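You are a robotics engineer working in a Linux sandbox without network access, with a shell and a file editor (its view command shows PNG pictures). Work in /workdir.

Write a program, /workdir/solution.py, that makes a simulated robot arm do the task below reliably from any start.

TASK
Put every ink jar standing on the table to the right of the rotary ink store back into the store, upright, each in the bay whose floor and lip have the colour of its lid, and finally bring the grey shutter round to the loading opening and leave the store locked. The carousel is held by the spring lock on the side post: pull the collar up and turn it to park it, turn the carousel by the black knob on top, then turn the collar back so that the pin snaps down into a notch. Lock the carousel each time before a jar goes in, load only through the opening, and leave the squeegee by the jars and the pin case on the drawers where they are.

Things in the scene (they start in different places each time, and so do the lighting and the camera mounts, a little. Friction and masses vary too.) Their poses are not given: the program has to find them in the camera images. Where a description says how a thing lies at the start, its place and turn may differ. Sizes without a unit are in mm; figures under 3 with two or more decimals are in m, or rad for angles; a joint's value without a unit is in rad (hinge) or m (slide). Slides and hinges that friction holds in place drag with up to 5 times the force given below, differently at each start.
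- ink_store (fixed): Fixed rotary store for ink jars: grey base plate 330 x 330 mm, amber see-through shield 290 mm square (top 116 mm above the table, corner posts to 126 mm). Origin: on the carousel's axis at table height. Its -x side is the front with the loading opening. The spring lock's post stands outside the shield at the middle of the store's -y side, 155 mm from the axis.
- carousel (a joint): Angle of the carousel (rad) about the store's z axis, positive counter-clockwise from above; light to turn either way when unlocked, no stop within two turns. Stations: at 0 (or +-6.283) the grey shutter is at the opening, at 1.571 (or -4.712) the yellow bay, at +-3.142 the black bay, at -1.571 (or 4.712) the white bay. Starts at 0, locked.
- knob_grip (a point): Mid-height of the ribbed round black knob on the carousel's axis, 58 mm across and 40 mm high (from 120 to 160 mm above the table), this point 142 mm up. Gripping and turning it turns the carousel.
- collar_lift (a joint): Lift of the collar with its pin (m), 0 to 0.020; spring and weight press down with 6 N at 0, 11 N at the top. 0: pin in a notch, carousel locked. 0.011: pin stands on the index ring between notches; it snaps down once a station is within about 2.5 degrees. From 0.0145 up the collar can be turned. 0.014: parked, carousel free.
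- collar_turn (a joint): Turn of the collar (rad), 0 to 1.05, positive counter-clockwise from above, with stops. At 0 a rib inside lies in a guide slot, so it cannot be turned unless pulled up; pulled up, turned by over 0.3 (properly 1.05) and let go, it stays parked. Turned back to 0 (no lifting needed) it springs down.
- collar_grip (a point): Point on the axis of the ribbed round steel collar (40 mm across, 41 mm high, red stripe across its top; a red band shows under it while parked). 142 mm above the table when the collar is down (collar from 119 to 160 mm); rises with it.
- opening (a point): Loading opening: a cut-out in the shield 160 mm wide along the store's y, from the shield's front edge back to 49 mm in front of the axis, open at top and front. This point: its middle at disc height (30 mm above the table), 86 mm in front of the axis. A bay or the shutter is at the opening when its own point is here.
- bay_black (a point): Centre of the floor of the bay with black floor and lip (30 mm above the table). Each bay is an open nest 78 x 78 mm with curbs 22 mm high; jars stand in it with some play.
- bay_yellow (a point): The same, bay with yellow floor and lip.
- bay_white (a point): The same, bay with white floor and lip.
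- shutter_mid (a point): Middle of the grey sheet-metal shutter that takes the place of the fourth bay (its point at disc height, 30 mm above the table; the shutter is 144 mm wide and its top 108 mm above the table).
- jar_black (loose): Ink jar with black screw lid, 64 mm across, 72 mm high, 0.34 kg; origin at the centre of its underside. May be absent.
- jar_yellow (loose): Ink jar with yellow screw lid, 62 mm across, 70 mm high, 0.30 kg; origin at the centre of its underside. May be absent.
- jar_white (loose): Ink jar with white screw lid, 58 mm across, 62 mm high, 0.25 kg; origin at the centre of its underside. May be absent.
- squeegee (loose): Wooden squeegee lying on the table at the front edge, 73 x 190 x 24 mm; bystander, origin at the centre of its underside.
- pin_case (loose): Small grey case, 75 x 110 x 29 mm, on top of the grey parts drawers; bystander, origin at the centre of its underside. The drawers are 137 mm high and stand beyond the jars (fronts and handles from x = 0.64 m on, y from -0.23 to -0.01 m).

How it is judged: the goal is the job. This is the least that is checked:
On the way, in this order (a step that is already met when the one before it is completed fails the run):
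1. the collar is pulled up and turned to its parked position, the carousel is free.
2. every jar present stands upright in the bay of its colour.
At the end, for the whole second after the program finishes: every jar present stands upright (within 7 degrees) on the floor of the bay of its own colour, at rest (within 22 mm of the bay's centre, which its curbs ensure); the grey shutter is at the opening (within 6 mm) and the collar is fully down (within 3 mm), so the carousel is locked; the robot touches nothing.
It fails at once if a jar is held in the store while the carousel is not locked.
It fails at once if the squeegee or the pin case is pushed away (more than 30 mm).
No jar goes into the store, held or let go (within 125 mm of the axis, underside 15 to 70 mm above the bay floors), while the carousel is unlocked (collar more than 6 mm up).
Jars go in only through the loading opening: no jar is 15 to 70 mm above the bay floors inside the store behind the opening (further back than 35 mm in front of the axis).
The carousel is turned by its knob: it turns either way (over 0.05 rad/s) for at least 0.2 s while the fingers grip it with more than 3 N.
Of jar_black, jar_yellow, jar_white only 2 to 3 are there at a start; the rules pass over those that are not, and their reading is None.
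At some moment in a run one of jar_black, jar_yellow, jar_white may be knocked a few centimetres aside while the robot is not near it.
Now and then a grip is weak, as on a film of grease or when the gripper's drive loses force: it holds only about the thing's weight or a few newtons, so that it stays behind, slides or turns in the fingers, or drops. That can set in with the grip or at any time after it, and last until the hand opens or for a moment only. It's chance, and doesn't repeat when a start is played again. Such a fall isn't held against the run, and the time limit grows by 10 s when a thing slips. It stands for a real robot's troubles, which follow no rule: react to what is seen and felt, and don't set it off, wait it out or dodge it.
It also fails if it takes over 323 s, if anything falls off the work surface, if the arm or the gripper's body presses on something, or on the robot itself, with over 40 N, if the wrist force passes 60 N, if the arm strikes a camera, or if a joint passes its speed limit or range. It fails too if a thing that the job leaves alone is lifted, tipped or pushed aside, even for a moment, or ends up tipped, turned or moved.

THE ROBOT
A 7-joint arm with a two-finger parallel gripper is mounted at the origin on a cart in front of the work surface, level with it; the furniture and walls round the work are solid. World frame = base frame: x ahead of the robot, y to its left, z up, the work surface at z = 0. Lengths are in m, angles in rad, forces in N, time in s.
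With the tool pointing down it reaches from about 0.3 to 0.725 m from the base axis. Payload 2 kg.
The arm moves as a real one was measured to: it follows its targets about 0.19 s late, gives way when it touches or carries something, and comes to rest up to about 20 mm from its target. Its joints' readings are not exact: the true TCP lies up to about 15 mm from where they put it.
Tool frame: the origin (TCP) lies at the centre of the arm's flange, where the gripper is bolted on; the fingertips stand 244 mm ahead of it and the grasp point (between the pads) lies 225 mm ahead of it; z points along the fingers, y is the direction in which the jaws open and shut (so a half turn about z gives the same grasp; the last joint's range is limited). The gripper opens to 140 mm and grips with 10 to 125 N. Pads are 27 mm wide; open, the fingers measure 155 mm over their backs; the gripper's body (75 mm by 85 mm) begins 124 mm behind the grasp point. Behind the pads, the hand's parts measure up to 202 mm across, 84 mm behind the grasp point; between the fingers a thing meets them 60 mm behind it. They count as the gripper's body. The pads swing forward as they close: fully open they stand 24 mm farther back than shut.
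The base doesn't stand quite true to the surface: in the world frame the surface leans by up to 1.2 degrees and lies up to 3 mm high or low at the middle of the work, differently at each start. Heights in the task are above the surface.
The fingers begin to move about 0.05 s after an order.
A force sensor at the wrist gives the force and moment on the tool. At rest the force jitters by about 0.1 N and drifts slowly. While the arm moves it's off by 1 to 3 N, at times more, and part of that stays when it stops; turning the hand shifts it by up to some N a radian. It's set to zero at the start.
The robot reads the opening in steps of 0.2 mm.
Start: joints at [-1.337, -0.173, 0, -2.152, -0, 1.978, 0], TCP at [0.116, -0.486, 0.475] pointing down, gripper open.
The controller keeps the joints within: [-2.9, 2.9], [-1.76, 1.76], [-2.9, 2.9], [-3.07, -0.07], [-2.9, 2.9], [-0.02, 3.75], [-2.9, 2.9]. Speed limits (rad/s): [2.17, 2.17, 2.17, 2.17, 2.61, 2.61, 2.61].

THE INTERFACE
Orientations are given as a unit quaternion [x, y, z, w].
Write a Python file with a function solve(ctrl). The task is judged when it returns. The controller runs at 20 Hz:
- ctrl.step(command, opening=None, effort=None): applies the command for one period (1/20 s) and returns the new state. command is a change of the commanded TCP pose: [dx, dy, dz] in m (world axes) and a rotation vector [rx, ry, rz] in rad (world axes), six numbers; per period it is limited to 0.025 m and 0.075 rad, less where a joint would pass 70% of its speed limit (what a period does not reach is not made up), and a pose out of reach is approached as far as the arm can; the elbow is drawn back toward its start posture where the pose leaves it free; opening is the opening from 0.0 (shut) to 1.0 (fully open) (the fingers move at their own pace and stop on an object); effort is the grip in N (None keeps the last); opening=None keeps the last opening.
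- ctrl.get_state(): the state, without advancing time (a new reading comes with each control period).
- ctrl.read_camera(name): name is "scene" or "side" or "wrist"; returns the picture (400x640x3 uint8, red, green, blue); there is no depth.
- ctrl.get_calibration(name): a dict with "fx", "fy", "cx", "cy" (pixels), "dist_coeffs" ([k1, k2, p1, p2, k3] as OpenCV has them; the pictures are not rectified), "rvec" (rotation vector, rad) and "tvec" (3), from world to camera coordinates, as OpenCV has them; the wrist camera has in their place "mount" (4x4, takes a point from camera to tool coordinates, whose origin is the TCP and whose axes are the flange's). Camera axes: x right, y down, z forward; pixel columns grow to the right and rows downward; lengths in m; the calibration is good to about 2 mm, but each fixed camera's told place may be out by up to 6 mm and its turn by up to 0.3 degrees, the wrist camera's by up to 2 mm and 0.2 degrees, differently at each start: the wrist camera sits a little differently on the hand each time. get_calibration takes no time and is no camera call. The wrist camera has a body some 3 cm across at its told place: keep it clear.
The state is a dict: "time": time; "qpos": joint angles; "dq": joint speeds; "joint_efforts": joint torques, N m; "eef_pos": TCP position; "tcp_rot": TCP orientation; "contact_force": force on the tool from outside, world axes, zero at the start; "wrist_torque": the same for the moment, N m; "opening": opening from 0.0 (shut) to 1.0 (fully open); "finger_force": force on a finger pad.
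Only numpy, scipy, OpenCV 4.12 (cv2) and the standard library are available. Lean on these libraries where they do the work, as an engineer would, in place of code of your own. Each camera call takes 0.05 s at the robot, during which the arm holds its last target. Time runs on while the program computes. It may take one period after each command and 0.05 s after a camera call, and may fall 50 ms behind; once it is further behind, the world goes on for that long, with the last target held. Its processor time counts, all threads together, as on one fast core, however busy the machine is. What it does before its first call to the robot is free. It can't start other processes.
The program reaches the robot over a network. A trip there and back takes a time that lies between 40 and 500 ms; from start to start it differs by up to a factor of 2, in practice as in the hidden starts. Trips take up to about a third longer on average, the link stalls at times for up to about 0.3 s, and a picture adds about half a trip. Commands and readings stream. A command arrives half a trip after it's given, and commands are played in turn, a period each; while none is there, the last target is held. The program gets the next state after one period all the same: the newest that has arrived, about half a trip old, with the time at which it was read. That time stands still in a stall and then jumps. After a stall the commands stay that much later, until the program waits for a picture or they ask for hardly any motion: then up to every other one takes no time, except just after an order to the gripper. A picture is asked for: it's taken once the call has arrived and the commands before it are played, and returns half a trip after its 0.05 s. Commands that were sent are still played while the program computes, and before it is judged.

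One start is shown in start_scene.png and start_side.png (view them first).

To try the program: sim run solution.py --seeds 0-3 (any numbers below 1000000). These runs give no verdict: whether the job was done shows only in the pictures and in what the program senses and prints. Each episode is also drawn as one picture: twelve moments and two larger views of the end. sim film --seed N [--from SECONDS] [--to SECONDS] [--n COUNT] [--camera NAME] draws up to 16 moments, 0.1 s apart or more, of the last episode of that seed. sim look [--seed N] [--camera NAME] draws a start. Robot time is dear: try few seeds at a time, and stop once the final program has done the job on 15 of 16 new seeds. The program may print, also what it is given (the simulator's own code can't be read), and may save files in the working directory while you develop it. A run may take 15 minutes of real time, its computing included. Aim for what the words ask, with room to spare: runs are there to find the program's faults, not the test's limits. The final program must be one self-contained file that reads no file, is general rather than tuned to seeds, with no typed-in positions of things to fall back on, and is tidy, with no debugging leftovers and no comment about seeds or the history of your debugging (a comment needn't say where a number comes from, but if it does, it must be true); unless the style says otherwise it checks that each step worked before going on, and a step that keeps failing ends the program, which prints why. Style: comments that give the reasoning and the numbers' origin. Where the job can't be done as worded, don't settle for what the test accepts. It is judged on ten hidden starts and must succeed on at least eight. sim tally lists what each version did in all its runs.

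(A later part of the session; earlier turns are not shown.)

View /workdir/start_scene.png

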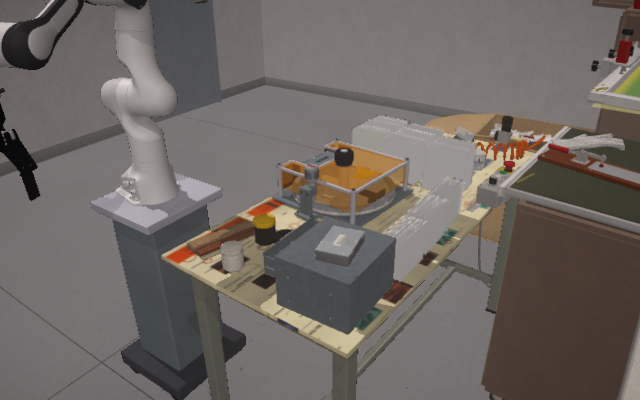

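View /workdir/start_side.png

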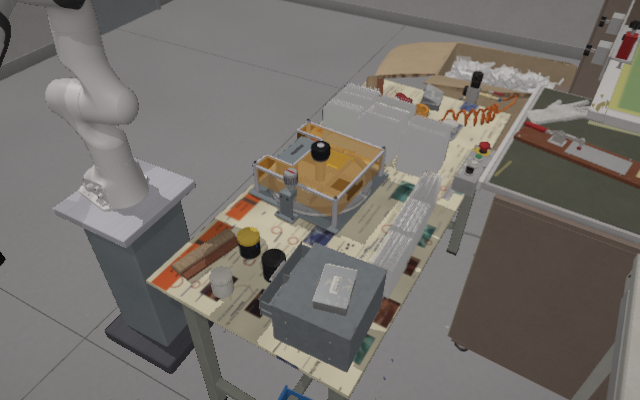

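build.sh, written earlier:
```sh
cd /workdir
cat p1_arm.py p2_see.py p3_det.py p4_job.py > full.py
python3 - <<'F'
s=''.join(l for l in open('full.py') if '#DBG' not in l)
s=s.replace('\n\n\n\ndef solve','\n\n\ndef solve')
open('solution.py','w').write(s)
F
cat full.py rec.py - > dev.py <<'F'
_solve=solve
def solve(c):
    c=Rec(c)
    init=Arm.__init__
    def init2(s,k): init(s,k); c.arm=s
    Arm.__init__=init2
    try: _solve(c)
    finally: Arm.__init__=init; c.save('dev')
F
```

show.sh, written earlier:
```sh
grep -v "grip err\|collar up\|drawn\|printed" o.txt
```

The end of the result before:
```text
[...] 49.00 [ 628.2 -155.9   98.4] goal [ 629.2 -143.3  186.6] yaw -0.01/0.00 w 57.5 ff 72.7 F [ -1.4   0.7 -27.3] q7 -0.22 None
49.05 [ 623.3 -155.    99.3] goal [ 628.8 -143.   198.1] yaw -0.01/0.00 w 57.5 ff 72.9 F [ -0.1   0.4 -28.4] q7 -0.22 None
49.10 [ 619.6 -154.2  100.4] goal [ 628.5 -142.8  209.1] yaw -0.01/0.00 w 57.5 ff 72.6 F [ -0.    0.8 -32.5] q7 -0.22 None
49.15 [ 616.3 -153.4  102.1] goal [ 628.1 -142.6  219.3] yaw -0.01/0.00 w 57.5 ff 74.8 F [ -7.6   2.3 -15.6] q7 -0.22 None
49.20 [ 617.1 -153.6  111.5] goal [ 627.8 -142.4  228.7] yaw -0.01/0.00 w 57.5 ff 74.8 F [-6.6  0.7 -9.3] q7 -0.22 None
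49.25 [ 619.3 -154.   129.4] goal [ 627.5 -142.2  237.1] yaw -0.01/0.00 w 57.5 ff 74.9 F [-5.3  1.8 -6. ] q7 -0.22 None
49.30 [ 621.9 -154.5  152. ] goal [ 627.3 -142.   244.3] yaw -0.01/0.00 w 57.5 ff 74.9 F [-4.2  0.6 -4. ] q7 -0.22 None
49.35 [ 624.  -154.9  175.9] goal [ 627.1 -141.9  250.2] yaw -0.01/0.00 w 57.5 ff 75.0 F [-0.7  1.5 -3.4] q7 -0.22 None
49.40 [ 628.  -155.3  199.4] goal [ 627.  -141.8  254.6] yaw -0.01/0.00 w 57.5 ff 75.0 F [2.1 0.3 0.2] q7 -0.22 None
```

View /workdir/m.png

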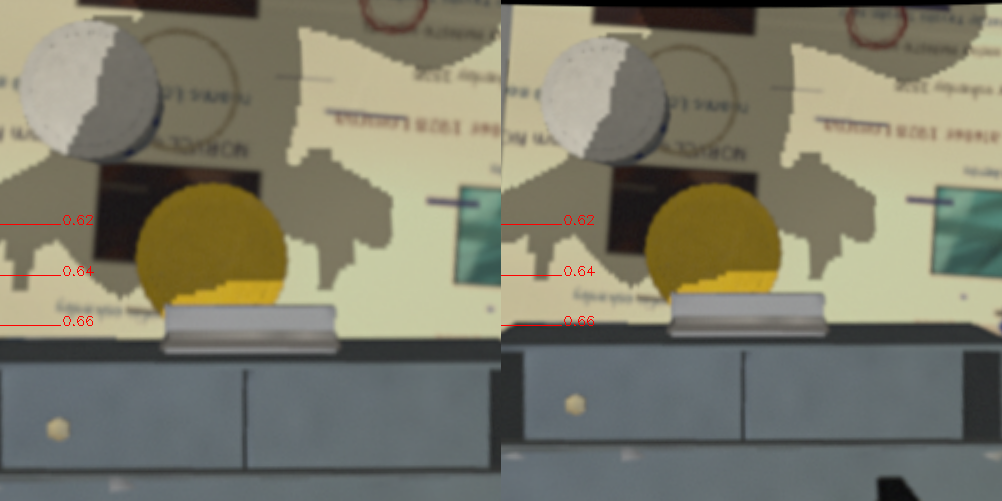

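```bash
cd /workdir && cat p4_job.py && cat p1_arm.py
```

```bash
cd /workdir && cat build.sh show.sh ends.py; sim tally | tail -30
```

```text


# ---------------------------------------------------------------- the job

TRIES = 4
REACH = 0.715           # a little inside the arm's reach with the tool pointing down
TIP = 0.019             # the shut fingertips stand this far below the grasp point
# Heights of the grasp point above the table.
TRAVEL_Z = 0.205        # the fingertips pass 26 mm over knob and collar
GRIP_Z = 0.147          # on knob and collar the tips stay 12 mm above the shield
CARRY_Z = 0.245         # a jar passes over the collar even if it has slid 35 mm down the pads
JAR_GRIP = 0.050        # above a jar's underside: the tips clear curbs (22 mm) and squeegee (24 mm)
JAR_EFFORT = 60
PARK_TURN = 1.05
DRAWERS = ((0.64, 1.0), (-0.23, -0.01))     # x and y range, from the task's description


def box_distance(points, x_range, y_range):
    """Least distance, seen from above, from some points to a rectangle."""
    low, high = np.transpose([x_range, y_range])
    xy = np.atleast_2d(points)[:, :2]
    return np.linalg.norm(xy - np.clip(xy, low, high), axis=1).min()


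def raised(T, z):
    """A hand pose slid along its fingers to a height."""
    return T @ pose(pos=(0, 0, (z - T[2, 3]) / T[2, 2]))


class Job:
    def __init__(self, ctrl):
        self.arm = Arm(ctrl)
        self.wrist = Camera(ctrl, "wrist")
        self.fixed = [Camera(ctrl, name) for name in ("side", "scene")]
        self.store = None           # its pose, in the frame that the joint readings give
        self.view = None            # the last picture of the whole store
        self.angle = 0.0            # of the carousel, counted on through whole turns
        self.lift = self.turn = 0.0     # of the collar
        self.unstored = list(JARS)
        self.gripped = set()        # the colours of jars that the fingers have felt
        self.jars = {}              # colour -> where the lid of an unstored jar was last seen
        self.standpoints = cycle((0.0, 0.05, -0.05))

    def say(self, text):
        print(f"{self.arm.time:6.1f} s  {text}")

    def at_store(self, xy, z, yaw=0.0):
        return self.store @ hand_down((*xy, z), yaw)

    def in_store_frame(self, points):
        return apply(np.linalg.inv(self.store), points)

    def picture(self):
        self.arm.settle(4 * MM)
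        return self.wrist.take()

    # ---- gripping

    def lower_onto(self, goal):
        """Lower the open hand round a thing; False, and back up, if the fingers land on something."""
        arm = self.arm
        above, limit = arm.goal, arm.upthrust + 7
        blocked = arm.move(goal, speed=0.15, stop=lambda: arm.upthrust > limit)
        if blocked or arm.settle() > 6 * MM or arm.upthrust > limit:
            self.say("the fingers met something on the way down")
            arm.move(above)
            return False
        return True

    def touch_down(self, goal, speed=0.05):
        """Go down toward a pose until something bears the hand or its load, and stay there."""
        arm = self.arm
        limit = arm.upthrust + 6
        for _ in range(3):
            touched = arm.move(goal, speed=speed, stop=lambda: arm.upthrust > limit)
            arm.hold(0.4)
            # A passing bump, as on a curb's edge, leaves no force behind: carry on then.
            if not touched or arm.upthrust > limit - 3:
                break
        self.dbg('down')  #DBG
        arm.goal = raised(arm.goal, arm.grasp[2, 3])

    def holds(self, across):
        # Squeezed pads read 1 to 4 mm under a thing's size.
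        return abs(self.arm.width + 3 * MM - across) < 4.5 * MM

    def holds_firmly(self, across, effort):
        # In a weak grip the finger force was seen to fall to about half of the order.
        return self.holds(across) and self.arm.state["finger_force"] > 0.7 * effort

    def take(self, grip, above, across, width, effort):
        """From a pose above it, grip a thing; False, with the hand up again, if that fails."""
        arm = self.arm
        arm.set_width(width)
        arm.move(above)
        arm.settle(4 * MM)
        if not self.lower_onto(grip):
            return False
        arm.move_fingers(0, effort)
        self.dbg('grip')  #DBG
        if self.holds_firmly(across, effort):
            return True
        self.say("the grip is not firm")
        self.let_go(width, above)
        return False

    def let_go(self, width, rise):
        self.arm.load = 0.0
        self.arm.move_fingers(width)
        self.arm.move(rise, speed=0.25)

    # ---- the store

    @property
    def locked(self):
        return self.lift < 3 * MM

    @property
    def parked(self):
        return self.lift > 11 * MM and self.turn > 0.8

    def find_store(self):
        views = [camera.take() for camera in self.fixed]
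        # Haze pales the amber, hence the second limit; the square covers the arm's reach ahead.
        for least_warmth, view in product((0.16, 0.11), views):
            self.store = match_store(view, (0.5, 0.0), 0.45, least_warmth)
            if self.store is not None:
                return
        raise Failed("neither fixed camera shows the store")

    def inspect_store(self):
        """Measure the store's pose, the collar and the carousel from above."""
        self.arm.set_width(FULL_OPENING)
        # From over the knob the collar is seen at 30 degrees, which shows its lift.
        # The other standpoints get round a glint on its top.
        for xy in ((0.01, 0.0), (0.03, 0.03), (-0.01, -0.03), (0.04, -0.02)):
            self.arm.move(self.at_store(xy, 0.26))
            view = self.picture()
            start = self.store if self.view else match_store(view, self.store[:3, 3], 0.08)
            store = None if start is None else fit_store(view, start)
            if store is None:
                continue
            self.store, self.view = store, view
            stripe = find_stripe(view.in_frame(store))
            if stripe is None:
                continue
            self.lift, self.turn = stripe
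            self.angle += wrap(find_carousel_angle(view.in_frame(store)) - self.angle)
            self.say(f"collar up {self.lift / MM:.0f} mm and turned {self.turn:.2f}, "
                     f"carousel at {np.degrees(self.angle):.1f} degrees")
            return
        raise Failed("the store and its collar cannot be made out from above")

    def take_handle(self, xy, yaw, across, effort):
        return self.take(self.at_store(xy, GRIP_Z, yaw), self.at_store(xy, TRAVEL_Z, yaw),
                         across, across + 36 * MM, effort)

    def park_collar(self):
        arm = self.arm
        for _ in range(TRIES):
            if self.parked:
                return
            # The hand's yaw follows the collar's, centred on zero.
            yaw, end = self.turn - PARK_TURN / 2, PARK_TURN / 2 + 0.05
            if self.take_handle(COLLAR_XY, yaw, 0.040, 40):
                # Up to just under the top stop, against the spring's 11 N; then turn a little
                # past the end stop, which the arm's give takes up, and set it on its seat.
                seat = GRIP_Z + 14 * MM - max(self.lift, 0)
                arm.load = 10.5
                arm.move(self.at_store(COLLAR_XY, seat + 5 * MM, yaw))
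                arm.hold(0.5)
                arm.move(self.at_store(COLLAR_XY, seat + 5 * MM, end))
                arm.hold(0.35)
                arm.load = 0.0
                arm.move(self.at_store(COLLAR_XY, seat, end))
                arm.hold(0.15)
                self.let_go(0.076, self.at_store(COLLAR_XY, TRAVEL_Z + 10 * MM, end))
            self.inspect_store()
        if not self.parked:
            raise Failed("the collar does not stay parked")

    def turn_collar_back(self):
        # A light grip, and 0.07 past the stop so that the rib is sure to meet its slot.
        yaw, end = self.turn - PARK_TURN / 2, -PARK_TURN / 2 - 0.07
        if self.take_handle(COLLAR_XY, yaw, 0.040, 20):
            self.arm.move(self.at_store(COLLAR_XY, GRIP_Z, end))
            self.arm.hold(0.4)
            self.let_go(0.076, self.at_store(COLLAR_XY, TRAVEL_Z, end))
        self.inspect_store()

    def turn_carousel(self, target):
        for _ in range(TRIES):
            # The pin finds a notch within 2.5 degrees; half of that leaves room for the camera.
            turn = np.clip(target - self.angle, -3.2, 3.2)
            if abs(turn) < np.radians(1.3):
                return
            if self.take_handle((0, 0), -turn / 2, 0.058, 30):
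                self.arm.move(self.at_store((0, 0), GRIP_Z, turn / 2))
                self.arm.hold(0.6)
                self.let_go(0.094, self.at_store((0, 0), TRAVEL_Z, turn / 2))
                # A picture cannot count whole turns. However much the knob slipped, it is
                # within a quarter turn of half way.
                self.angle += turn / 2
            self.inspect_store()
        if abs(target - self.angle) > np.radians(2.0):
            raise Failed("the carousel does not follow the knob")

    def bring_to_opening(self, station):
        """Unlock, turn a bay or the shutter to the opening, and lock again."""
        # The shorter way; a half turn goes counter-clockwise, as the order of the bays does.
        target = self.angle + wrap(STATIONS[station] - self.angle - 0.2) + 0.2

        def in_place():
            return abs(target - self.angle) < np.radians(3)

        for _ in range(TRIES):
            if in_place() and self.locked:
                return
            # A collar that is back at 0 but not down has its pin on the ring: line up afresh.
            if not in_place() or self.turn < 0.04:
                self.park_collar()
                self.turn_carousel(target)
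            self.turn_collar_back()
        if not (in_place() and self.locked):
            raise Failed(f"the carousel does not lock with the {station} station at the opening")

    # ---- finding jars

    def survey(self):
        """Look over the table to the right of the store; returns the colours seen standing there."""
        self.arm.set_width(FULL_OPENING)
        # From over the middle of the arm's reach the picture takes in all the table beside the
        # store; a new standpoint each time moves glints and the arm's shadow.
        middle = np.array([0.5, self.store[1, 3] - 0.38])
        self.arm.move(hand_down((middle[0] + 0.06, middle[1] + next(self.standpoints), 0.30), 0))
        view = self.picture()

        def on_free_table(lid):
            # A jar close to the drawers may be read too far out, so 20 mm are allowed for there.
            return (box_distance(lid - [20 * MM, 0, 0], *DRAWERS) > 0
                    and box_distance(self.in_store_frame(lid), (-0.17, 0.17), (-0.17, 0.17)) > 0)

        return [colour for colour in self.unstored
                if self.spot(view, colour, middle, 0.28, self.store[2, 3], on_free_table)]

    def spot(self, view, colour, middle, half, base, allowed):
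        """Note the place of a jar that stands at height base in a picture; False if none does."""
        for score, xy in find_lids(view, colour, middle, half, base, least=0.55):
            lid = np.r_[xy, base + JARS[colour].height]
            if not allowed(lid):
                continue
            print('         survey', colour, round(float(score), 2), (lid * 1000).round(), round(fit_lid(view, colour, lid)[1], 2))  #DBG
            # Lids mostly score over 0.75, but in glare no more than print and shadows can:
            # in doubt, go and look from straight above.
            if score < 0.75 or fit_lid(view, colour, lid)[1] < 0.55 or could_be_either(view, colour, lid):
                lid = self.measure_lid(colour, lid, 0.0)
            if lid is not None:
                self.jars[colour] = lid
                return True
        return False

    def measure_lid(self, colour, lid, yaw):
        """The lid's centre from close above, where the lid hides the jar; None if it is not there."""
        best, least = None, 0.5     # clutter seldom came out more than 0.45 round
        # With the hand at (80, -25) mm from the lid the camera is straight above it.
        for offset in ((0.06, -0.025), (0.075, 0.0)):
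            place = lid + apply(spin(yaw), (*offset, 0))
            place[:2] *= min(1, REACH / np.linalg.norm(place[:2]))
            place[2] = max(self.store[2, 3] + TRAVEL_Z, lid[2] + 0.10)
            self.arm.move(self.upright_at(place, yaw))
            view = self.picture()
            base = lid[2] - JARS[colour].height
            for _, xy in find_lids(view, colour, lid[:2], 0.036, base, least=0.4)[:2]:
                centre, roundness = fit_lid(view, colour, (*xy, lid[2]))
                print('         close', colour, centre * 1000, roundness)  #DBG
                # The black lid is wider and higher than the white one: taken for the other, either
                # comes out about 37 mm off in height. The right one was -13 to +6 mm off.
                low, high = (-24, 17) if could_be_either(view, colour, centre) else (-35, 35)
                if roundness > least and low * MM < centre[2] - lid[2] < high * MM:
                    best, least = centre, roundness
            if least > 0.75:
                break
        return best

    # ---- moving jars

    def upright_at(self, position, yaw):
        """A hand pose square to the table. The lean that the readings give the store is partly
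        the arm's own error, so it is taken round with the arm."""
        swing = azimuth(position) - azimuth(self.store[:3, 3])
        T = spin(swing) @ self.store @ hand_down((0, 0, 0), yaw - swing - yaw_of(self.store))
        T[:3, 3] = position
        return T

    def grip_yaw(self, colour, width):
        """The hand's yaw, near zero if it can be, that leaves room round the open fingers."""
        lid = self.jars[colour]
        on_shield = self.in_store_frame(lid)[2] > KNOB_TOP

        def outline(yaw, beyond, half_thickness):
            return lid + apply(spin(yaw), [(x, side * (width / 2 + y), 0) for side in (-1, 1)
                                           for x in (-half_thickness, 0, half_thickness)
                                           for y in (0, beyond)])

        def merit(yaw):
            # Beside other jars come only the thin fingers; beside taller things also their links.
            fingers, links = outline(yaw, 10 * MM, 14 * MM), outline(yaw, 35 * MM, 20 * MM)
            local = self.in_store_frame(links)
            gaps = [np.linalg.norm((fingers - other)[:, :2], axis=1).min() - JARS[name].across / 2
                    for name, other in self.jars.items() if name != colour]
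            gaps.append(box_distance(links, *DRAWERS))
            gaps.append(box_distance(local, (-0.022, 0.022), (-0.20, -0.135)))     # the lock
            half = 0.029 if on_shield else 0.150                                   # knob or shield
            gaps.append(box_distance(local, (-half, half), (-half, half)))
            return min(30 * MM, *gaps) - 3 * MM * abs(yaw)
< truncated lines 316-348 >
....move(top, speed=0.25, stop=lambda: not self.holds_firmly(jar.across, JAR_EFFORT)):
            return underside
        # Straight below is the place where it stood: put it back there, if it is still held.
        self.say("the grip is failing")
        if self.holds(jar.across):
            arm.move(raised(grip, min(arm.goal[2, 3], grip[2, 3] + 35 * MM)),
                     stop=lambda: not self.holds(jar.across))
        if self.holds(jar.across):
            self.touch_down(raised(grip, grip[2, 3] - 8 * MM), speed=0.08)
        self.let_go(width, raised(grip, top[2, 3]))
        return None

    def place(self, colour, underside):
        """Put the held jar into the bay at the opening; True if it was felt to reach the floor."""
        arm, jar = self.arm, JARS[colour]

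        def jar_at(z, dx=0.0):
            # 2 mm out from the bay's middle: equal room to the front curb and the shield's edge.
            return self.at_store((-BAY_RADIUS - 2 * MM + dx, 0), z) @ pose(pos=-underside)

        def lost():
            return not self.holds(jar.across)

        def height():
            return self.in_store_frame(apply(arm.grasp, underside))[2]

        arm.move(raised(jar_at(0), arm.goal[2, 3]), stop=lost)
        # The readings' error changes as the elbow drifts back after the swing from the table,
        # so the store is measured afresh above the shield and above the curbs.
        for z in (SHIELD_TOP + 35 * MM, CURB_TOP + 12 * MM):
            if lost() or arm.move(jar_at(z), speed=0.13, stop=lost):
                break
            store = fit_store(self.picture(), self.store)
            if store is not None and np.linalg.norm(difference(store, self.store)[:3]) < 15 * MM:
                self.store = store
        # If it stops well above the floor it has met a curb or slid down the pads: try to the
        # back and front, the only way in which it can have swung in the fingers.
        seated = False
        for dx in (0.0, 6 * MM, -6 * MM):
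            if seated or lost():
                break
            arm.move(jar_at(CURB_TOP + 12 * MM, dx), speed=0.1)
            arm.settle(patience=1.5)
            self.touch_down(jar_at(BAY_FLOOR - 9 * MM, dx))
            print('         jar bottom', self.in_store_frame(apply(arm.grasp, underside)) * 1000)  #DBG
            seated = not lost() and height() < BAY_FLOOR + 10 * MM
        if lost():
            self.say(f"the {colour} jar has slipped out of the fingers")
        clear = max(arm.goal[2, 3], self.store[2, 3] + TRAVEL_Z)
        self.let_go(jar.across + 14 * MM, raised(arm.goal, clear))
        return seated

    def feel_bay(self):
        """Height above the bay's floor of what stands in its middle, felt with the shut fingers."""
        arm, xy = self.arm, (-BAY_RADIUS, 0)
        arm.move_fingers(0, 20)
        arm.move(self.at_store(xy, TRAVEL_Z))
        arm.move(self.at_store(xy, 0.155))
        arm.settle()
        self.touch_down(self.at_store(xy, BAY_FLOOR + TIP + 0.04), speed=0.04)
        # Pressing like this, the height reads 3 mm low on jars known to stand on the floor.
        top = self.in_store_frame(arm.grasp[:3, 3])[2] - TIP - BAY_FLOOR + 3 * MM
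        print('         felt', top)  #DBG
        arm.move(self.at_store(xy, TRAVEL_Z))
        return top

    def confirm_in_bay(self, colour):
        """After a doubtful placing: does the jar stand on the bay's floor? Reseats a high one."""
        jar = JARS[colour]
        for _ in range(2):
            top = self.feel_bay()
            if top < jar.height + 6 * MM:
                return top > jar.height - 5 * MM
            underside = self.take_jar(colour, self.at_store((-BAY_RADIUS, 0), BAY_FLOOR + top))
            if underside is not None and self.place(colour, underside):
                return True
        return False

    def spot_on_shield(self, colour):
        """Has a dropped jar landed upright on the shield's top?"""
        def on_shield(lid):
            x, y, _ = self.in_store_frame(lid)
            in_opening = x < -0.05 and abs(y) < 0.075
            return max(abs(x), abs(y)) < 0.15 and np.hypot(x, y) > 0.05 and not in_opening

        x, y, table = self.store[:3, 3]
        return self.spot(self.view, colour, (x, y), 0.2, table + SHIELD_TOP, on_shield)

    def store_jar(self, colour):
        """Bring its bay round and put a jar in. It is looked for anew: it may have been knocked."""
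        on_shield = False
        for _ in range(TRIES + 1):
            self.bring_to_opening(colour)
            if not on_shield and colour not in self.survey():
                continue
            underside = self.pick(colour)
            if underside is None and not on_shield:
                continue
            seated = underside is not None and self.place(colour, underside)
            self.inspect_store()
            on_shield = not seated and self.spot_on_shield(colour)
            if seated or not on_shield and self.confirm_in_bay(colour):
                self.say(f"the {colour} jar stands in its bay")
                self.unstored.remove(colour)
                del self.jars[colour]
                return
        if colour in self.gripped or len(self.gripped | set(self.jars)) < len(JARS):
            raise Failed(f"the {colour} jar could not be found standing and put into its bay")
        # The third jar may be absent, and then this was a trick of the light.
        self.say(f"what looked like a {colour} jar could not be gripped; going on without it")
        self.unstored.remove(colour)
        del self.jars[colour]

    def run(self):
        self.find_store()
        self.inspect_store()
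        # At least two jars are there; every later survey looks for the third one again.
        for _ in range(TRIES):
            self.survey()
            if len(self.jars) >= 2:
                break
        else:
            raise Failed("fewer than two jars can be seen on the table")
        self.inspect_store()
        while self.jars:
            self.store_jar(next(colour for colour in JARS if colour in self.jars))
        self.bring_to_opening("shutter")
        self.say(f"{len(self.gripped)} jars stored, shutter at the opening, store locked")

    def dbg(self, t):  #DBG
        a = self.arm; print('        ', t, 'err', (difference(a.grasp, a.goal) * 1000).round(1), 'F', a.state['contact_force'].round(1), 'w %.1f' % (a.width * 1000), 'ff %.1f' % a.state['finger_force'])  #DBG


def solve(ctrl):
    try:
        Job(ctrl).run()
    except Failed as reason:
        print(f"Stopped: {reason}.")
"""Put the ink jars back into the rotary store and leave it shuttered and locked.

A fixed camera finds the store roughly. Everything else is measured with the wrist camera close
to where it is used, so that the error of the joint readings drops out. For each jar the collar
is parked, the jar's bay is turned to the opening by the knob, the carousel is locked, and the
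jar is lowered in from above. Collar and carousel are checked in a picture after every handling,
the jars by the fingers' width and force and by the height at which they touch down.
A jar that has fallen on its side is not stood up again: the program then stops and says so.
"""
from collections import namedtuple
from itertools import cycle, product

import cv2
import numpy as np
from scipy.optimize import least_squares
from scipy.spatial.transform import Rotation as Rot

cv2.setNumThreads(1)

DT = 0.05
MM = 1e-3


class Failed(Exception):
    """A step could not be completed; the text says why."""


def wrap(angle):
    return (angle + np.pi) % (2 * np.pi) - np.pi


def pose(rot=None, pos=(0, 0, 0)):
    T = np.eye(4)
    if rot is not None:
        T[:3, :3] = rot.as_matrix()
    T[:3, 3] = pos
    return T


def apply(T, points):
    return np.asarray(points, float) @ T[:3, :3].T + T[:3, 3]


def spin(angle):
    return pose(Rot.from_euler("z", angle))


def yaw_of(T):
    return np.arctan2(T[1, 0], T[0, 0])


def azimuth(point):
    return np.arctan2(point[1], point[0])


def hand_down(pos, yaw):
    """Grasp pose with the fingers pointing down and the tool's x axis at this yaw."""
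    return pose(Rot.from_euler("xz", [np.pi, yaw]), pos)


def difference(goal, now):
    """Shift and rotation vector, in world axes, that take one pose to another."""
    turn = Rot.from_matrix(goal[:3, :3] @ now[:3, :3].T).as_rotvec()
    return np.r_[goal[:3, 3] - now[:3, 3], turn]


def displaced(T, delta):
    out = T.copy()
    out[:3, :3] = Rot.from_rotvec(delta[3:]).as_matrix() @ T[:3, :3]
    out[:3, 3] += delta[:3]
    return out


# ---------------------------------------------------------------- the arm

TCP_TO_GRASP = pose(pos=(0, 0, 0.225))
GRASP_TO_TCP = np.linalg.inv(TCP_TO_GRASP)
FULL_OPENING = 0.140
# Modified DH table (a, d, alpha) of a Franka arm; it reproduces the reported TCP pose.
DH = [(0, 0.333, 0), (0, 0, -np.pi / 2), (0, 0.316, np.pi / 2), (0.0825, 0, np.pi / 2),
      (-0.0825, 0.384, -np.pi / 2), (0, 0, np.pi / 2), (0.088, 0.107, np.pi / 2)]
# The arm acts like joint springs plus a tool spring, with dry friction in the joints. These
# stiffnesses explain its resting errors; friction and offset (N m) are about half the width
# and the middle of the torque band in which each joint was found to stick.
JOINT_STIFFNESS = np.diag([40.0, 30, 50, 25, 35, 25, 10])
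TOOL_STIFFNESS = np.diag([400.0, 400, 400, 15, 15, 15])
JOINT_FRICTION = np.array([0.55, 1.08, 0.55, 0.96, 0.85, 0.73, 0.53])
JOINT_OFFSET = np.array([0.0, -1.08, 0.0, 0.74, -0.04, -0.15, 0.03])
MAX_TRIM = np.repeat([0.02, 0.1], 3)


def jacobian(q):
    T, axes, origins = np.eye(4), [], []
    for (a, d, alpha), angle in zip(DH, q):
        c, s, ca, sa = np.cos(angle), np.sin(angle), np.cos(alpha), np.sin(alpha)
        T = T @ [[c, -s, 0, a], [s * ca, c * ca, -sa, -d * sa],
                 [s * sa, c * sa, ca, d * ca], [0, 0, 0, 1]]
        axes.append(T[:3, 2])
        origins.append(T[:3, 3])
    axes = np.array(axes)
    return np.vstack([np.cross(axes, T[:3, 3] - np.array(origins)).T, axes.T])


class Arm:
    """Leads the grasp point along smooth paths and makes up for friction and sag."""

    def __init__(self, ctrl):
        self.ctrl = ctrl
        self.state = ctrl.get_state()
        self.sent = self.tcp            # the controller's target, summed from our commands
        self.goal = self.grasp          # where the grasp frame should be now
        self.trim = np.zeros(6)         # slow integral correction of the target
        self.load = 0.0                 # known downward force on the fingers, N

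    @property
    def tcp(self):
        return pose(Rot.from_quat(self.state["tcp_rot"]), self.state["eef_pos"])

    @property
    def grasp(self):
        return self.tcp @ TCP_TO_GRASP

    @property
    def width(self):
        return self.state["opening"] * FULL_OPENING

    @property
    def upthrust(self):
        return self.state["contact_force"][2]

    @property
    def time(self):
        return self.state["time"]

    def step(self, **gripper):
        target = self.goal @ GRASP_TO_TCP
        J = jacobian(self.state["qpos"])
        J_inv = np.linalg.pinv(J)
        # Push each joint toward its goal with 90 % of its friction: short of the whole, the
        # push cannot move a joint by itself, so it does not oscillate on a slow link.
        push = np.clip(J_inv @ difference(target, self.tcp) / 0.002, -1, 1)
        torque = JOINT_OFFSET + 0.9 * JOINT_FRICTION * push + J[2] * self.load
        stiffness = JOINT_STIFFNESS @ J_inv + J.T @ TOOL_STIFFNESS
        lead = np.linalg.lstsq(stiffness, torque, rcond=None)[0]
        command = difference(displaced(target, lead + self.trim), self.sent)
        # Stay inside the controller's limits per period, so that our sum remains its target.
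        command /= max(1, np.linalg.norm(command[:3]) / 0.024, np.linalg.norm(command[3:]) / 0.074)
        self.sent = displaced(self.sent, command)
        self.state = self.ctrl.step(command, **gripper)

    def hold(self, seconds):
        for _ in range(round(seconds / DT)):
            self.step()

    def move(self, goal, speed=0.35, turn_rate=1.35, stop=None):
        """Go straight to a pose at these peak speeds; True if stop() ended the move early."""
        start, delta = self.goal, difference(goal, self.goal)
        # Yaws are kept within half a turn of zero: never take the short cut behind the hand,
        # which would run the last joint into its limit.
        yaw = yaw_of(goal) - yaw_of(start)
        if abs(yaw) > 2 and yaw * delta[5] < 0:
            delta[3:] *= 1 - 2 * np.pi / np.linalg.norm(delta[3:])
        # The last joint also has to undo the arm's swing about its base.
        swing = azimuth(goal[:3, 3]) - azimuth(start[:3, 3])
        way, turn = np.linalg.norm(delta[:3]), max(np.linalg.norm(delta[3:]), abs(delta[5] - swing))
        # The smoothstep peaks at 1.5 times its mean speed and at 6 way / t^2 = 1.2 m/s^2.
        seconds = max(1.5 * way / speed, 1.5 * turn / turn_rate, np.sqrt(5 * way), 0.2)
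        for u in np.linspace(0, 1, int(seconds / DT) + 2)[1:]:
            self.goal = displaced(start, delta * u * u * (3 - 2 * u))
            self.step()
            if stop and stop():
                return True
        return False

    def settle(self, tolerance=1.5 * MM, patience=2.5):
        """In free space: wait until the hand rests at its goal. Returns the distance left."""
        self.hold(0.3)
        last_read = None
        for _ in range(round(patience / DT)):
            error = difference(self.goal, self.grasp)
            velocity = jacobian(self.state["qpos"]) @ self.state["dq"]
            resting = np.linalg.norm(velocity[:3]) < 0.008 and np.linalg.norm(velocity[3:]) < 0.03
            if resting and self.time != last_read:
                if np.linalg.norm(error[:3]) < tolerance and np.linalg.norm(error[3:]) < 0.012:
                    break
                self.trim += 0.07 * difference(self.goal @ GRASP_TO_TCP, self.tcp)
                self.trim = np.clip(self.trim, -MAX_TRIM, MAX_TRIM)
            last_read = self.time
            self.step()
        return np.linalg.norm(difference(self.goal, self.grasp)[:3])

    def set_width(self, width, effort=None):
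        """Order an opening without waiting for the fingers."""
        self.step(opening=width / FULL_OPENING, effort=effort)

    def move_fingers(self, width, effort=None):
        """Order an opening and wait until the fingers have moved and stand still again."""
        start = self.width
        self.set_width(width, effort)
        for _ in range(12):
            before, since = self.width, self.time
            self.hold(0.15)
            # While the link stalls the readings stand still too, and so does their time.
            still = abs(self.width - before) < 0.3 * MM and self.time - since > 0.1
            if still and (abs(self.width - start) > 2 * MM or abs(self.width - width) < 2 * MM):
                return
```

```text
cd /workdir
cat p1_arm.py p2_see.py p3_det.py p4_job.py > full.py
python3 - <<'F'
s=''.join(l for l in open('full.py') if '#DBG' not in l)
s=s.replace('\n\n\n\ndef solve','\n\n\ndef solve')
open('solution.py','w').write(s)
F
cat full.py rec.py - > dev.py <<'F'
_solve=solve
def solve(c):
    c=Rec(c)
    init=Arm.__init__
    def init2(s,k): init(s,k); c.arm=s
    Arm.__init__=init2
    try: _solve(c)
    finally: Arm.__init__=init; c.save('dev')
F
grep -v "grip err\|collar up\|drawn\|printed" o.txt
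import re,sys,cv2,numpy as np
from mont import mont
out=[]
for seed,f in re.findall(r'seed (\d+) drawn, picture: (\S+)',open(sys.argv[1]).read()):
    im=cv2.imread(f); t=np.hstack([cv2.resize(im[50:225,20:260],(617,450)),im[675:,60:480],im[775:,700:1050].repeat(1,0)[:350].copy() if 0 else cv2.resize(im[775:1125,700:1050],(450,450))])
    cv2.putText(t,seed,(5,30),0,1,(0,0,255),2); out.append(t)
mont(out,'m.png',2,.66)
versions 1-5: 11 runs
version 6, dev.py: 1 runs, on seeds 7; peak wrist force 17 N, highest fall 0 mm, largest shift of a thing to be left alone 13 mm
version 7, dev.py: 4 runs, on seeds 7,16,18,20; peak wrist force 17 N, highest fall 0 mm, largest shift of a thing to be left alone 13 mm
version 8, dev.py: 8 runs, on seeds 6,9-10,13-16,22; peak wrist force 18 N, highest fall 0 mm, largest shift of a thing to be left alone 9 mm
version 9, inj1.py: 1 runs, on seeds 22; peak wrist force 14 N, highest fall 169 mm, largest shift of a thing to be left alone 0 mm
version 10, inj2.py: 1 runs, on seeds 13; peak wrist force 17 N, highest fall 126 mm, largest shift of a thing to be left alone 0 mm
version 11, e5.py: 1 runs, on seeds 4; peak wrist force 9 N, highest fall 696 mm, largest shift of a thing to be left alone 18 mm
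version 12, e6.py: 1 runs, on seeds 8; peak wrist force 4 N, highest fall 0 mm, largest shift of a thing to be left alone 0 mm
version 13, dev.py: 4 runs, on seeds 4,9,21-22; peak wrist force 18 N, highest fall 0 mm, largest shift of a thing to be left alone 0 mm
version 14, inj3.py: 1 runs, on seeds 12; peak wrist force 17 N, highest fall 0 mm, largest shift of a thing to be left alone 0 mm
version 15, solution.py: 16 runs, on seeds 1000-1015; peak wrist force 27 N, highest fall 0 mm, largest shift of a thing to be left alone 30 mm
version 16, e7.py: 1 runs, on seeds 1015; peak wrist force 1 N, highest fall 0 mm, largest shift of a thing to be left alone 0 mm
version 17, dev.py: 2 runs, on seeds 1009,1015; peak wrist force 33 N, highest fall 0 mm, largest shift of a thing to be left alone 4 mm
The program as it stands hasn't run.
```

```bash
cd /workdir && sed -n 312,362p p4_job.py; sim look --seed 1009 --camera side; sim look --seed 1009 --camera scene
```

```text
            gaps.append(box_distance(local, (-0.022, 0.022), (-0.20, -0.135)))     # the lock
            half = 0.029 if on_shield else 0.150                                   # knob or shield
            gaps.append(box_distance(local, (-half, half), (-half, half)))
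            return min(30 * MM, *gaps) - 3 * MM * abs(yaw)

        return max(np.radians(np.arange(-90, 91, 7.5)), key=merit)

    def take_jar(self, colour, over_lid):
        """Grip a standing jar, given the hand's pose at its lid.

        Returns its underside in the grasp frame, or None."""
        arm, jar = self.arm, JARS[colour]
        grip = over_lid @ pose(pos=(0, 0, jar.height - JAR_GRIP))
        above = raised(grip, max(arm.goal[2, 3], grip[2, 3] + 0.07))
        if not self.take(grip, above, jar.across, jar.across + 26 * MM, JAR_EFFORT):
            return None
        self.gripped.add(colour)
        underside = apply(np.linalg.inv(arm.grasp), over_lid[:3, 3]) + [0, 0, jar.height]
        underside[1] = 0.0          # the fingers have centred it
        arm.load = 9.81 * jar.mass
        return underside

    def pick(self, colour):
        """Lift a jar to carrying height; returns its underside in the grasp frame, or None."""
        arm, jar = self.arm, JARS[colour]
        width = jar.across + 26 * MM
        yaw = self.grip_yaw(colour, width)
        lid = self.measure_lid(colour, self.jars[colour], yaw)
        if lid is None:
            return None
        self.jars[colour] = lid
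        self.say(f"picking the {colour} jar")
        underside = self.take_jar(colour, self.upright_at(lid, yaw))
        if underside is None:
            return None
        grip, top = arm.goal, raised(arm.goal, self.store[2, 3] + CARRY_Z)
        if not arm.move(top, speed=0.25, stop=lambda: not self.holds_firmly(jar.across, JAR_EFFORT)):
            return underside
        # Straight below is the place where it stood: put it back there, if it is still held.
        self.say("the grip is failing")
        if self.holds(jar.across):
            arm.move(raised(grip, min(arm.goal[2, 3], grip[2, 3] + 35 * MM)),
                     stop=lambda: not self.holds(jar.across))
        if self.holds(jar.across):
            self.touch_down(raised(grip, grip[2, 3] - 8 * MM), speed=0.08)
        self.let_go(width, raised(grip, top[2, 3]))
        return None

    def place(self, colour, underside):
        """Put the held jar into the bay at the opening; True if it was felt to reach the floor."""
        arm, jar = self.arm, JARS[colour]
picture: /workdir/pics/look_46.png
picture: /workdir/pics/look_47.png
```

View /workdir/pics/look_46.png

View /workdir/pics/look_47.png

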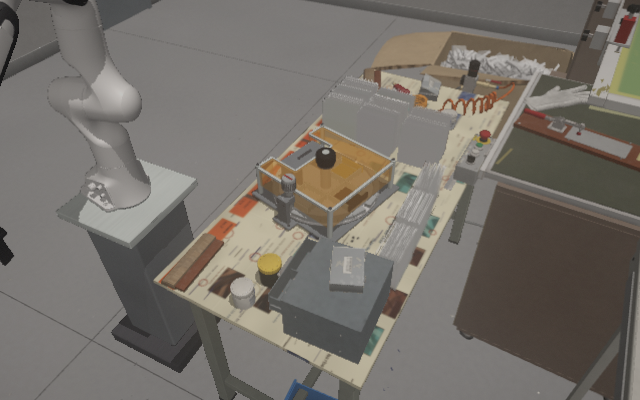

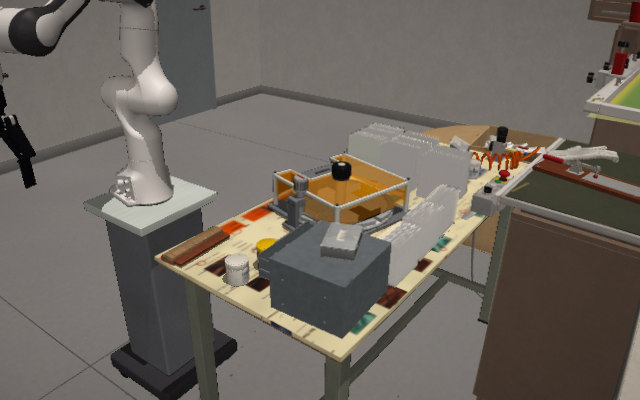

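```bash
cd /workdir && python3 - <<'F'
s=open('p4_job.py').read()
s=s.replace("""        grip, top = arm.goal, raised(arm.goal, self.store[2, 3] + CARRY_Z)
""","""        # A jar by the drawers may stand under their handles: draw it out before lifting it,
        # to a gap as wide as the readings' error.
        room = jar.across / 2 + 15 * MM
        if box_distance(lid, *DRAWERS) < room:
            out = DRAWERS[0][0] - room - lid[0]
            arm.move(pose(pos=(out, 0, 2 * MM)) @ arm.goal, speed=0.08)
            arm.hold(0.4)
            self.dbg('drawn out')  #DBG
        grip, top = arm.goal, raised(arm.goal, self.store[2, 3] + CARRY_Z)
""")
s=s.replace("""            return min(30 * MM, *gaps) - 3 * MM * abs(yaw)
""","""            # Summed, so that a gap that no yaw can widen does not hide the others.
            crowding = np.linalg.norm(np.maximum(30 * MM - np.array(gaps), 0))
            return -crowding - 3 * MM * abs(yaw)
""")
s=s.replace("""            gaps.append(box_distance(links, *DRAWERS))
""","""            gaps.append(box_distance(links, *DRAWERS))
""")
s=s.replace('''    """Least distance, seen from above, from some points to a rectangle."""
    low, high = np.transpose([x_range, y_range])
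    xy = np.atleast_2d(points)[:, :2]
    return np.linalg.norm(xy - np.clip(xy, low, high), axis=1).min()
''','''    """Least distance, seen from above, from some points to a rectangle; negative inside it."""
    low, high = np.transpose([x_range, y_range])
    xy = np.atleast_2d(points)[:, :2]
    beyond = np.maximum(low - xy, xy - high)
    return (np.linalg.norm(np.maximum(beyond, 0), axis=1) + np.minimum(beyond.max(axis=1), 0)).min()
''')
open('p4_job.py','w').write(s)
F
sh build.sh; grep -n box_distance p*.py; sim run dev.py --seeds 1009 > o.txt; cat o.txt; sim tally | tail -2
```

```text
p4_job.py:18:def box_distance(points, x_range, y_range):
p4_job.py:241:            return (box_distance(lid - [20 * MM, 0, 0], *DRAWERS) > 0
p4_job.py:242:                    and box_distance(self.in_store_frame(lid), (-0.17, 0.17), (-0.17, 0.17)) > 0)
p4_job.py:312:            gaps.append(box_distance(links, *DRAWERS))
p4_job.py:313:            gaps.append(box_distance(local, (-0.022, 0.022), (-0.20, -0.135)))     # the lock
p4_job.py:315:            gaps.append(box_distance(local, (-half, half), (-half, half)))
p4_job.py:353:        if box_distance(lid, *DRAWERS) < room:
seed 1009: ran (98.37 s, 0.92 s of it while the program computed)
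  peaks (forces smoothed over 0.04 s; joint_speed as a share of its limit): {'wrist_N': 16.16, 'joint_speed': 0.5}
  printed:
       5.0 s  collar up -1 mm and turned -0.00, carousel at 0.5 degrees
             survey yellow 0.95 [ 630. -146.   83.] 0.75
             survey white 0.9 [ 564. -196.   75.] 0.94
      10.2 s  collar up -0 mm and turned -0.00, carousel at 0.3 degrees
             grip err [ 0.9 -0.9  1.1 -1.9 -2.6  2.2] F [0.4 1.1 0.8] w 37.8 ff 40.4
      19.4 s  collar up 13 mm and turned 1.05, carousel at 0.1 degrees
             grip err [-0.2 -0.2  0.9 -2.  -0.2 -0. ] F [1.2 0.8 0.5] w 56.3 ff 36.3
      27.9 s  collar up 13 mm and turned 1.05, carousel at 89.7 degrees
             grip err [ 0.2  1.6  0.8  2.  -1.5  0.1] F [-0.7  2.5  1.8] w 39.0 ff 23.5
      37.1 s  collar up -0 mm and turned -0.01, carousel at 89.3 degrees
             survey yellow 0.96 [ 630. -146.   83.] 0.85
             survey white 0.91 [ 562. -196.   75.] 0.93
             close yellow [ 632.83  -145.655   74.972] 0.7638888888888888
      41.5 s  picking the yellow jar
      47.5 s  the fingers met something on the way down
             survey yellow 0.96 [ 630. -152.   83.] 0.69
             survey white 0.86 [ 564. -198.   75.] 0.88
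             close yellow [ 632.636 -148.391   75.114] 0.8055555555555556
      53.5 s  picking the yellow jar
      59.5 s  the fingers met something on the way down
             survey yellow 0.96 [ 630. -150.   83.] 0.76
             survey white 0.88 [ 562. -196.   75.] 0.92
             close yellow [ 632.9   -148.567   75.125] 0.7916666666666666
      66.0 s  picking the yellow jar
      72.0 s  the fingers met something on the way down
             survey yellow 0.96 [ 630. -148.   83.] 0.88
             survey white 0.92 [ 564. -196.   75.] 0.9
             close yellow [ 632.914 -148.491   75.358] 0.8055555555555556
      78.2 s  picking the yellow jar
      84.2 s  the fingers met something on the way down
             survey yellow 0.96 [ 630. -152.   83.] 0.71
             survey white 0.86 [ 562. -198.   75.] 0.89
             close yellow [ 632.976 -148.591   75.808] 0.8472222222222222
      90.0 s  picking the yellow jar
      96.0 s  the fingers met something on the way down
    Stopped: the yellow jar could not be found standing and put into its bay.
    saved d/dev_7892.pkl
seed 1009 drawn, picture: /workdir/pics/film_53_1009.png
1 run
version 18, dev.py: 1 runs, on seeds 1009; peak wrist force 16 N, highest fall 0 mm, largest shift of a thing to be left alone 0 mm
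The program as it stands hasn't run.
```

```bash
cd /workdir && ls -lt d | head; cat tr.py mont.py rec.py; python3 tr.py d/dev_7892.pkl 41 48.5 4
```

```text
total 120120
-rw-r--r-- 1 agent agent 15130122 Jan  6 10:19 dev_7892.pkl
-rw-r--r-- 1 agent agent 32540170 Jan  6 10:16 dev_f819.pkl
-rw-r--r-- 1 agent agent  3977623 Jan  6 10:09 miss.pkl
-rw-r--r-- 1 agent agent  8929821 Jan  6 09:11 lie_a.pkl
-rw-r--r-- 1 agent agent  4783777 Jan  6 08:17 e4_5762.pkl
-rw-r--r-- 1 agent agent  3985218 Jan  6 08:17 e4_7068.pkl
-rw-r--r-- 1 agent agent  4783622 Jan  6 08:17 e4_6572.pkl
-rw-r--r-- 1 agent agent  4773998 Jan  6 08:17 e4_7a97.pkl
-rw-r--r-- 1 agent agent  4789056 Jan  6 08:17 e4_e6ae.pkl
import pickle,sys,numpy as np
from scipy.spatial.transform import Rotation as Rot
np.set_printoptions(precision=1,suppress=True,linewidth=200)
L=pickle.load(open(sys.argv[1],'rb'))['log']; a,b=map(float,sys.argv[2:4]); k=int(sys.argv[4]) if len(sys.argv)>4 else 2
for s,g,o,e,t in [x for x in L if a<=x[0]['time']<=b][::k]:
    R=Rot.from_quat(s['tcp_rot']); p=s['eef_pos']+R.apply([0,0,.225]); m=R.as_matrix()
    print('%.2f'%s['time'],p*1000,'goal',g[:3,3]*1000,'yaw %.2f/%.2f'%(np.arctan2(m[1,0],m[0,0]),np.arctan2(g[1,0],g[0,0])),'w %.1f ff %.1f'%(s['opening']*140,s['finger_force']),'F',s['contact_force'],'q7 %.2f'%s['qpos'][6],o)
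import pickle,sys,cv2,numpy as np
def mont(ims,f,cols=2,scale=1):
    ims=list(ims)
    while len(ims)%cols: ims.append(ims[0]*0)
    m=np.vstack([np.hstack(ims[i:i+cols]) for i in range(0,len(ims),cols)])
    if scale!=1: m=cv2.resize(m,None,fx=scale,fy=scale,interpolation=cv2.INTER_AREA if scale<1 else cv2.INTER_CUBIC)
    cv2.imwrite(f,m)
if __name__=='__main__':
    d=pickle.load(open(sys.argv[1],'rb')); sh=d['shots']
    idx=eval(sys.argv[2]) if len(sys.argv)>2 else range(len(sh))
    ims=[]
    for i in idx:
        im=sh[i][2][:,:,::-1].copy(); cv2.putText(im,f'{i} {sh[i][0]}',(5,15),0,.5,(0,0,255),1); ims.append(im)
    mont(ims,'m.png',int(sys.argv[3]) if len(sys.argv)>3 else 2,float(sys.argv[4]) if len(sys.argv)>4 else 1)

import pickle as _pk, zlib as _z
class Rec:
    def __init__(s,c): s.c=c; s.log=[]; s.shots=[]; s.tag=''
    def step(s,cmd,opening=None,effort=None):
        st=s.c.step(cmd,opening=opening,effort=effort); a=getattr(s,'arm',None)
        s.log.append((st,None if a is None else a.goal,opening,effort,None if a is None else a.trim.copy())); return st
    def get_state(s): return s.c.get_state()
    def get_calibration(s,n): return s.c.get_calibration(n)
    def read_camera(s,n):
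        im=s.c.read_camera(n); s.shots.append(('%.1f %s'%(s.c.get_state()['time'],s.tag),n,im,s.c.get_state())); return im
    def save(s,name):
        cal={n:s.c.get_calibration(n) for n in('scene','side','wrist')}
        f='d/%s_%04x.pkl'%(name,_z.crc32(np.asarray(cal['side']['tvec']).tobytes())&0xffff)
        _pk.dump(dict(shots=s.shots,log=s.log,cal=cal),open(f,'wb')); print('saved',f)
def ps(T): return None if T is None else np.r_[T[:3,3]*1000,np.degrees(Rot.from_matrix(T[:3,:3]).as_rotvec())].round(1)
np.set_printoptions(precision=3,suppress=True,linewidth=180)
41.02 [ 680.  -170.5  216.5] goal [ 690.  -170.6  218.3] yaw -0.01/0.00 w 140.0 ff 0.0 F [ 0.9  0.7 -0.8] q7 -0.26 None
41.22 [ 688.7 -173.4  212.3] goal [ 690.  -170.6  218.3] yaw -0.00/0.00 w 140.0 ff 0.0 F [ 0.5  1.3 -0.8] q7 -0.26 None
41.42 [ 691.2 -170.   216.1] goal [ 690.  -170.6  218.3] yaw 0.00/0.00 w 140.0 ff 0.0 F [ 0.5  0.8 -0.5] q7 -0.26 None
41.82 [ 691.3 -170.7  216.6] goal [ 688.8 -170.1  218.3] yaw -0.00/0.00 w 140.0 ff 0.0 F [ 0.4  1.3 -0.5] q7 -0.26 None
42.02 [ 690.9 -171.7  216.5] goal [ 666.7 -160.1  218.3] yaw 0.00/0.00 w 105.1 ff 0.0 F [ 0.5  1.2 -0.8] q7 -0.26 None
42.22 [ 683.8 -169.6  214.7] goal [ 637.8 -146.9  218.3] yaw 0.00/0.00 w 86.0 ff 0.0 F [ 1.   0.5 -0.8] q7 -0.26 None
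42.42 [ 661.6 -159.3  215.3] goal [ 628.1 -142.5  218.3] yaw 0.00/0.00 w 86.0 ff 0.0 F [ 0.2  0.7 -0.7] q7 -0.25 None
42.62 [ 638.2 -147.1  219.2] goal [ 628.1 -142.5  218.3] yaw 0.01/0.00 w 86.0 ff 0.0 F [-0.8  1.3 -0.6] q7 -0.24 None
42.82 [ 629.5 -143.7  220. ] goal [ 628.1 -142.5  218.3] yaw 0.01/0.00 w 86.0 ff 0.0 F [0.1 1.3 0.1] q7 -0.24 None
43.02 [ 628.2 -144.3  217.7] goal [ 628.1 -142.5  218.3] yaw 0.00/0.00 w 86.0 ff 0.0 F [ 0.5  1.1 -0.3] q7 -0.23 None
43.22 [ 628.4 -143.4  217. ] goal [ 628.3 -142.6  214.5] yaw 0.00/0.00 w 86.0 ff 0.0 F [ 0.1  1.  -0.4] q7 -0.23 None
43.42 [ 629.  -142.1  216.3] goal [ 628.8 -142.9  199.4] yaw 0.00/0.00 w 86.0 ff 0.0 F [0.2 1.3 0. ] q7 -0.23 None
43.62 [ 628.8 -142.5  208.2] goal [ 629.5 -143.5  176. ] yaw 0.00/0.00 w 86.0 ff 0.0 F [0.3 1.3 0.6] q7 -0.23 None
43.82 [ 629.3 -143.8  187.8] goal [ 630.4 -144.1  147.7] yaw 0.00/0.00 w 86.0 ff 0.0 F [0.2 1.5 0.3] q7 -0.23 None
44.02 [ 630.2 -144.3  159.8] goal [ 631.4 -144.7  118.2] yaw 0.00/0.00 w 86.0 ff 0.0 F [0.5 1.1 0.7] q7 -0.23 None
44.22 [ 630.9 -144.4  129.8] goal [ 632.3 -145.3   90.9] yaw 0.00/0.00 w 86.0 ff 0.0 F [ 0.5  1.5 -0.3] q7 -0.23 None
44.42 [ 631.2 -145.3  100.9] goal [ 633.  -145.8   69.2] yaw 0.00/0.00 w 86.0 ff 0.0 F [-0.1  1.1 -0.3] q7 -0.23 None
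44.62 [ 631.5 -146.2   76.2] goal [ 633.4 -146.1   56.7] yaw 0.00/0.00 w 86.0 ff 0.0 F [ 0.3  0.6 -0. ] q7 -0.23 None
44.82 [ 633.  -144.3   61.2] goal [ 633.5 -146.1   55. ] yaw 0.00/0.00 w 86.0 ff 0.0 F [0.4 1.9 0.4] q7 -0.23 None
45.02 [ 633.6 -142.2   56.8] goal [ 633.5 -146.1   55. ] yaw 0.00/0.00 w 86.0 ff 0.0 F [0.5 3.2 0.9] q7 -0.23 None
45.22 [ 633.5 -142.2   56.3] goal [ 633.5 -146.1   55. ] yaw 0.00/0.00 w 86.0 ff 0.0 F [0.2 3.  0.5] q7 -0.23 None
45.42 [ 633.6 -142.2   56.3] goal [ 633.5 -146.1   55. ] yaw 0.00/0.00 w 86.0 ff 0.0 F [0.2 3.2 0.9] q7 -0.23 None
45.62 [ 633.6 -142.3   56.2] goal [ 633.5 -146.1   55. ] yaw 0.00/0.00 w 86.0 ff 0.0 F [0.  3.7 1.2] q7 -0.23 None
45.82 [ 633.6 -142.3   56.2] goal [ 633.5 -146.1   55. ] yaw 0.00/0.00 w 86.0 ff 0.0 F [-0.2  4.2  1.5] q7 -0.23 None
46.02 [ 633.6 -142.4   56.2] goal [ 633.5 -146.1   55. ] yaw 0.00/0.00 w 86.0 ff 0.0 F [-0.5  4.8  1.5] q7 -0.23 None
46.22 [ 633.6 -142.5   56.2] goal [ 633.5 -146.1   55. ] yaw 0.00/0.00 w 86.0 ff 0.0 F [-0.5  5.2  2. ] q7 -0.23 None
46.42 [ 633.6 -142.5   56.2] goal [ 633.5 -146.1   55. ] yaw 0.00/0.00 w 86.0 ff 0.0 F [-0.5  5.3  2. ] q7 -0.23 None
46.62 [ 633.6 -142.6   56.2] goal [ 633.5 -146.1   55. ] yaw 0.00/0.00 w 86.0 ff 0.0 F [-0.5  5.9  2.4] q7 -0.23 None
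46.82 [ 633.6 -142.6   56.1] goal [ 633.5 -146.1   55. ] yaw 0.00/0.00 w 86.0 ff 0.0 F [-0.8  6.4  2.7] q7 -0.23 None
47.02 [ 633.4 -142.7   55.8] goal [ 633.5 -146.1   55. ] yaw 0.00/0.00 w 86.0 ff 0.0 F [-0.7  6.4  1.2] q7 -0.23 None
47.22 [ 631.7 -146.3   52.9] goal [ 633.5 -146.1   55. ] yaw 0.00/0.00 w 86.0 ff 0.0 F [-0.6  2.9 -1.2] q7 -0.23 None
47.42 [ 630.7 -155.8   50.6] goal [ 633.5 -146.1   55. ] yaw -0.00/0.00 w 86.0 ff 0.0 F [-0.4  1.5 -0.5] q7 -0.23 None
47.62 [ 630.8 -155.8   50.6] goal [ 633.3 -146.    60. ] yaw -0.01/0.00 w 86.0 ff 0.0 F [-0.3  1.4 -1.3] q7 -0.22 None
47.82 [ 630.9 -154.9   50.7] goal [ 632.2 -145.3   93.6] yaw -0.01/0.00 w 86.0 ff 0.0 F [-0.9  1.1 -2.6] q7 -0.22 None
48.02 [ 627.2 -152.7   59.2] goal [ 630.6 -144.2  143.1] yaw -0.01/0.00 w 86.0 ff 0.0 F [-2.8  1.8 -3.4] q7 -0.22 None
48.22 [ 631.9 -152.7  108. ] goal [ 629.1 -143.1  190.3] yaw -0.01/0.00 w 86.0 ff 0.9 F [-1.6  1.2 -2.3] q7 -0.22 None
48.42 [ 632.3 -152.4  167.2] goal [ 628.2 -142.6  217. ] yaw -0.01/0.00 w 86.0 ff 0.0 F [0.8 0.7 1. ] q7 -0.22 None
```

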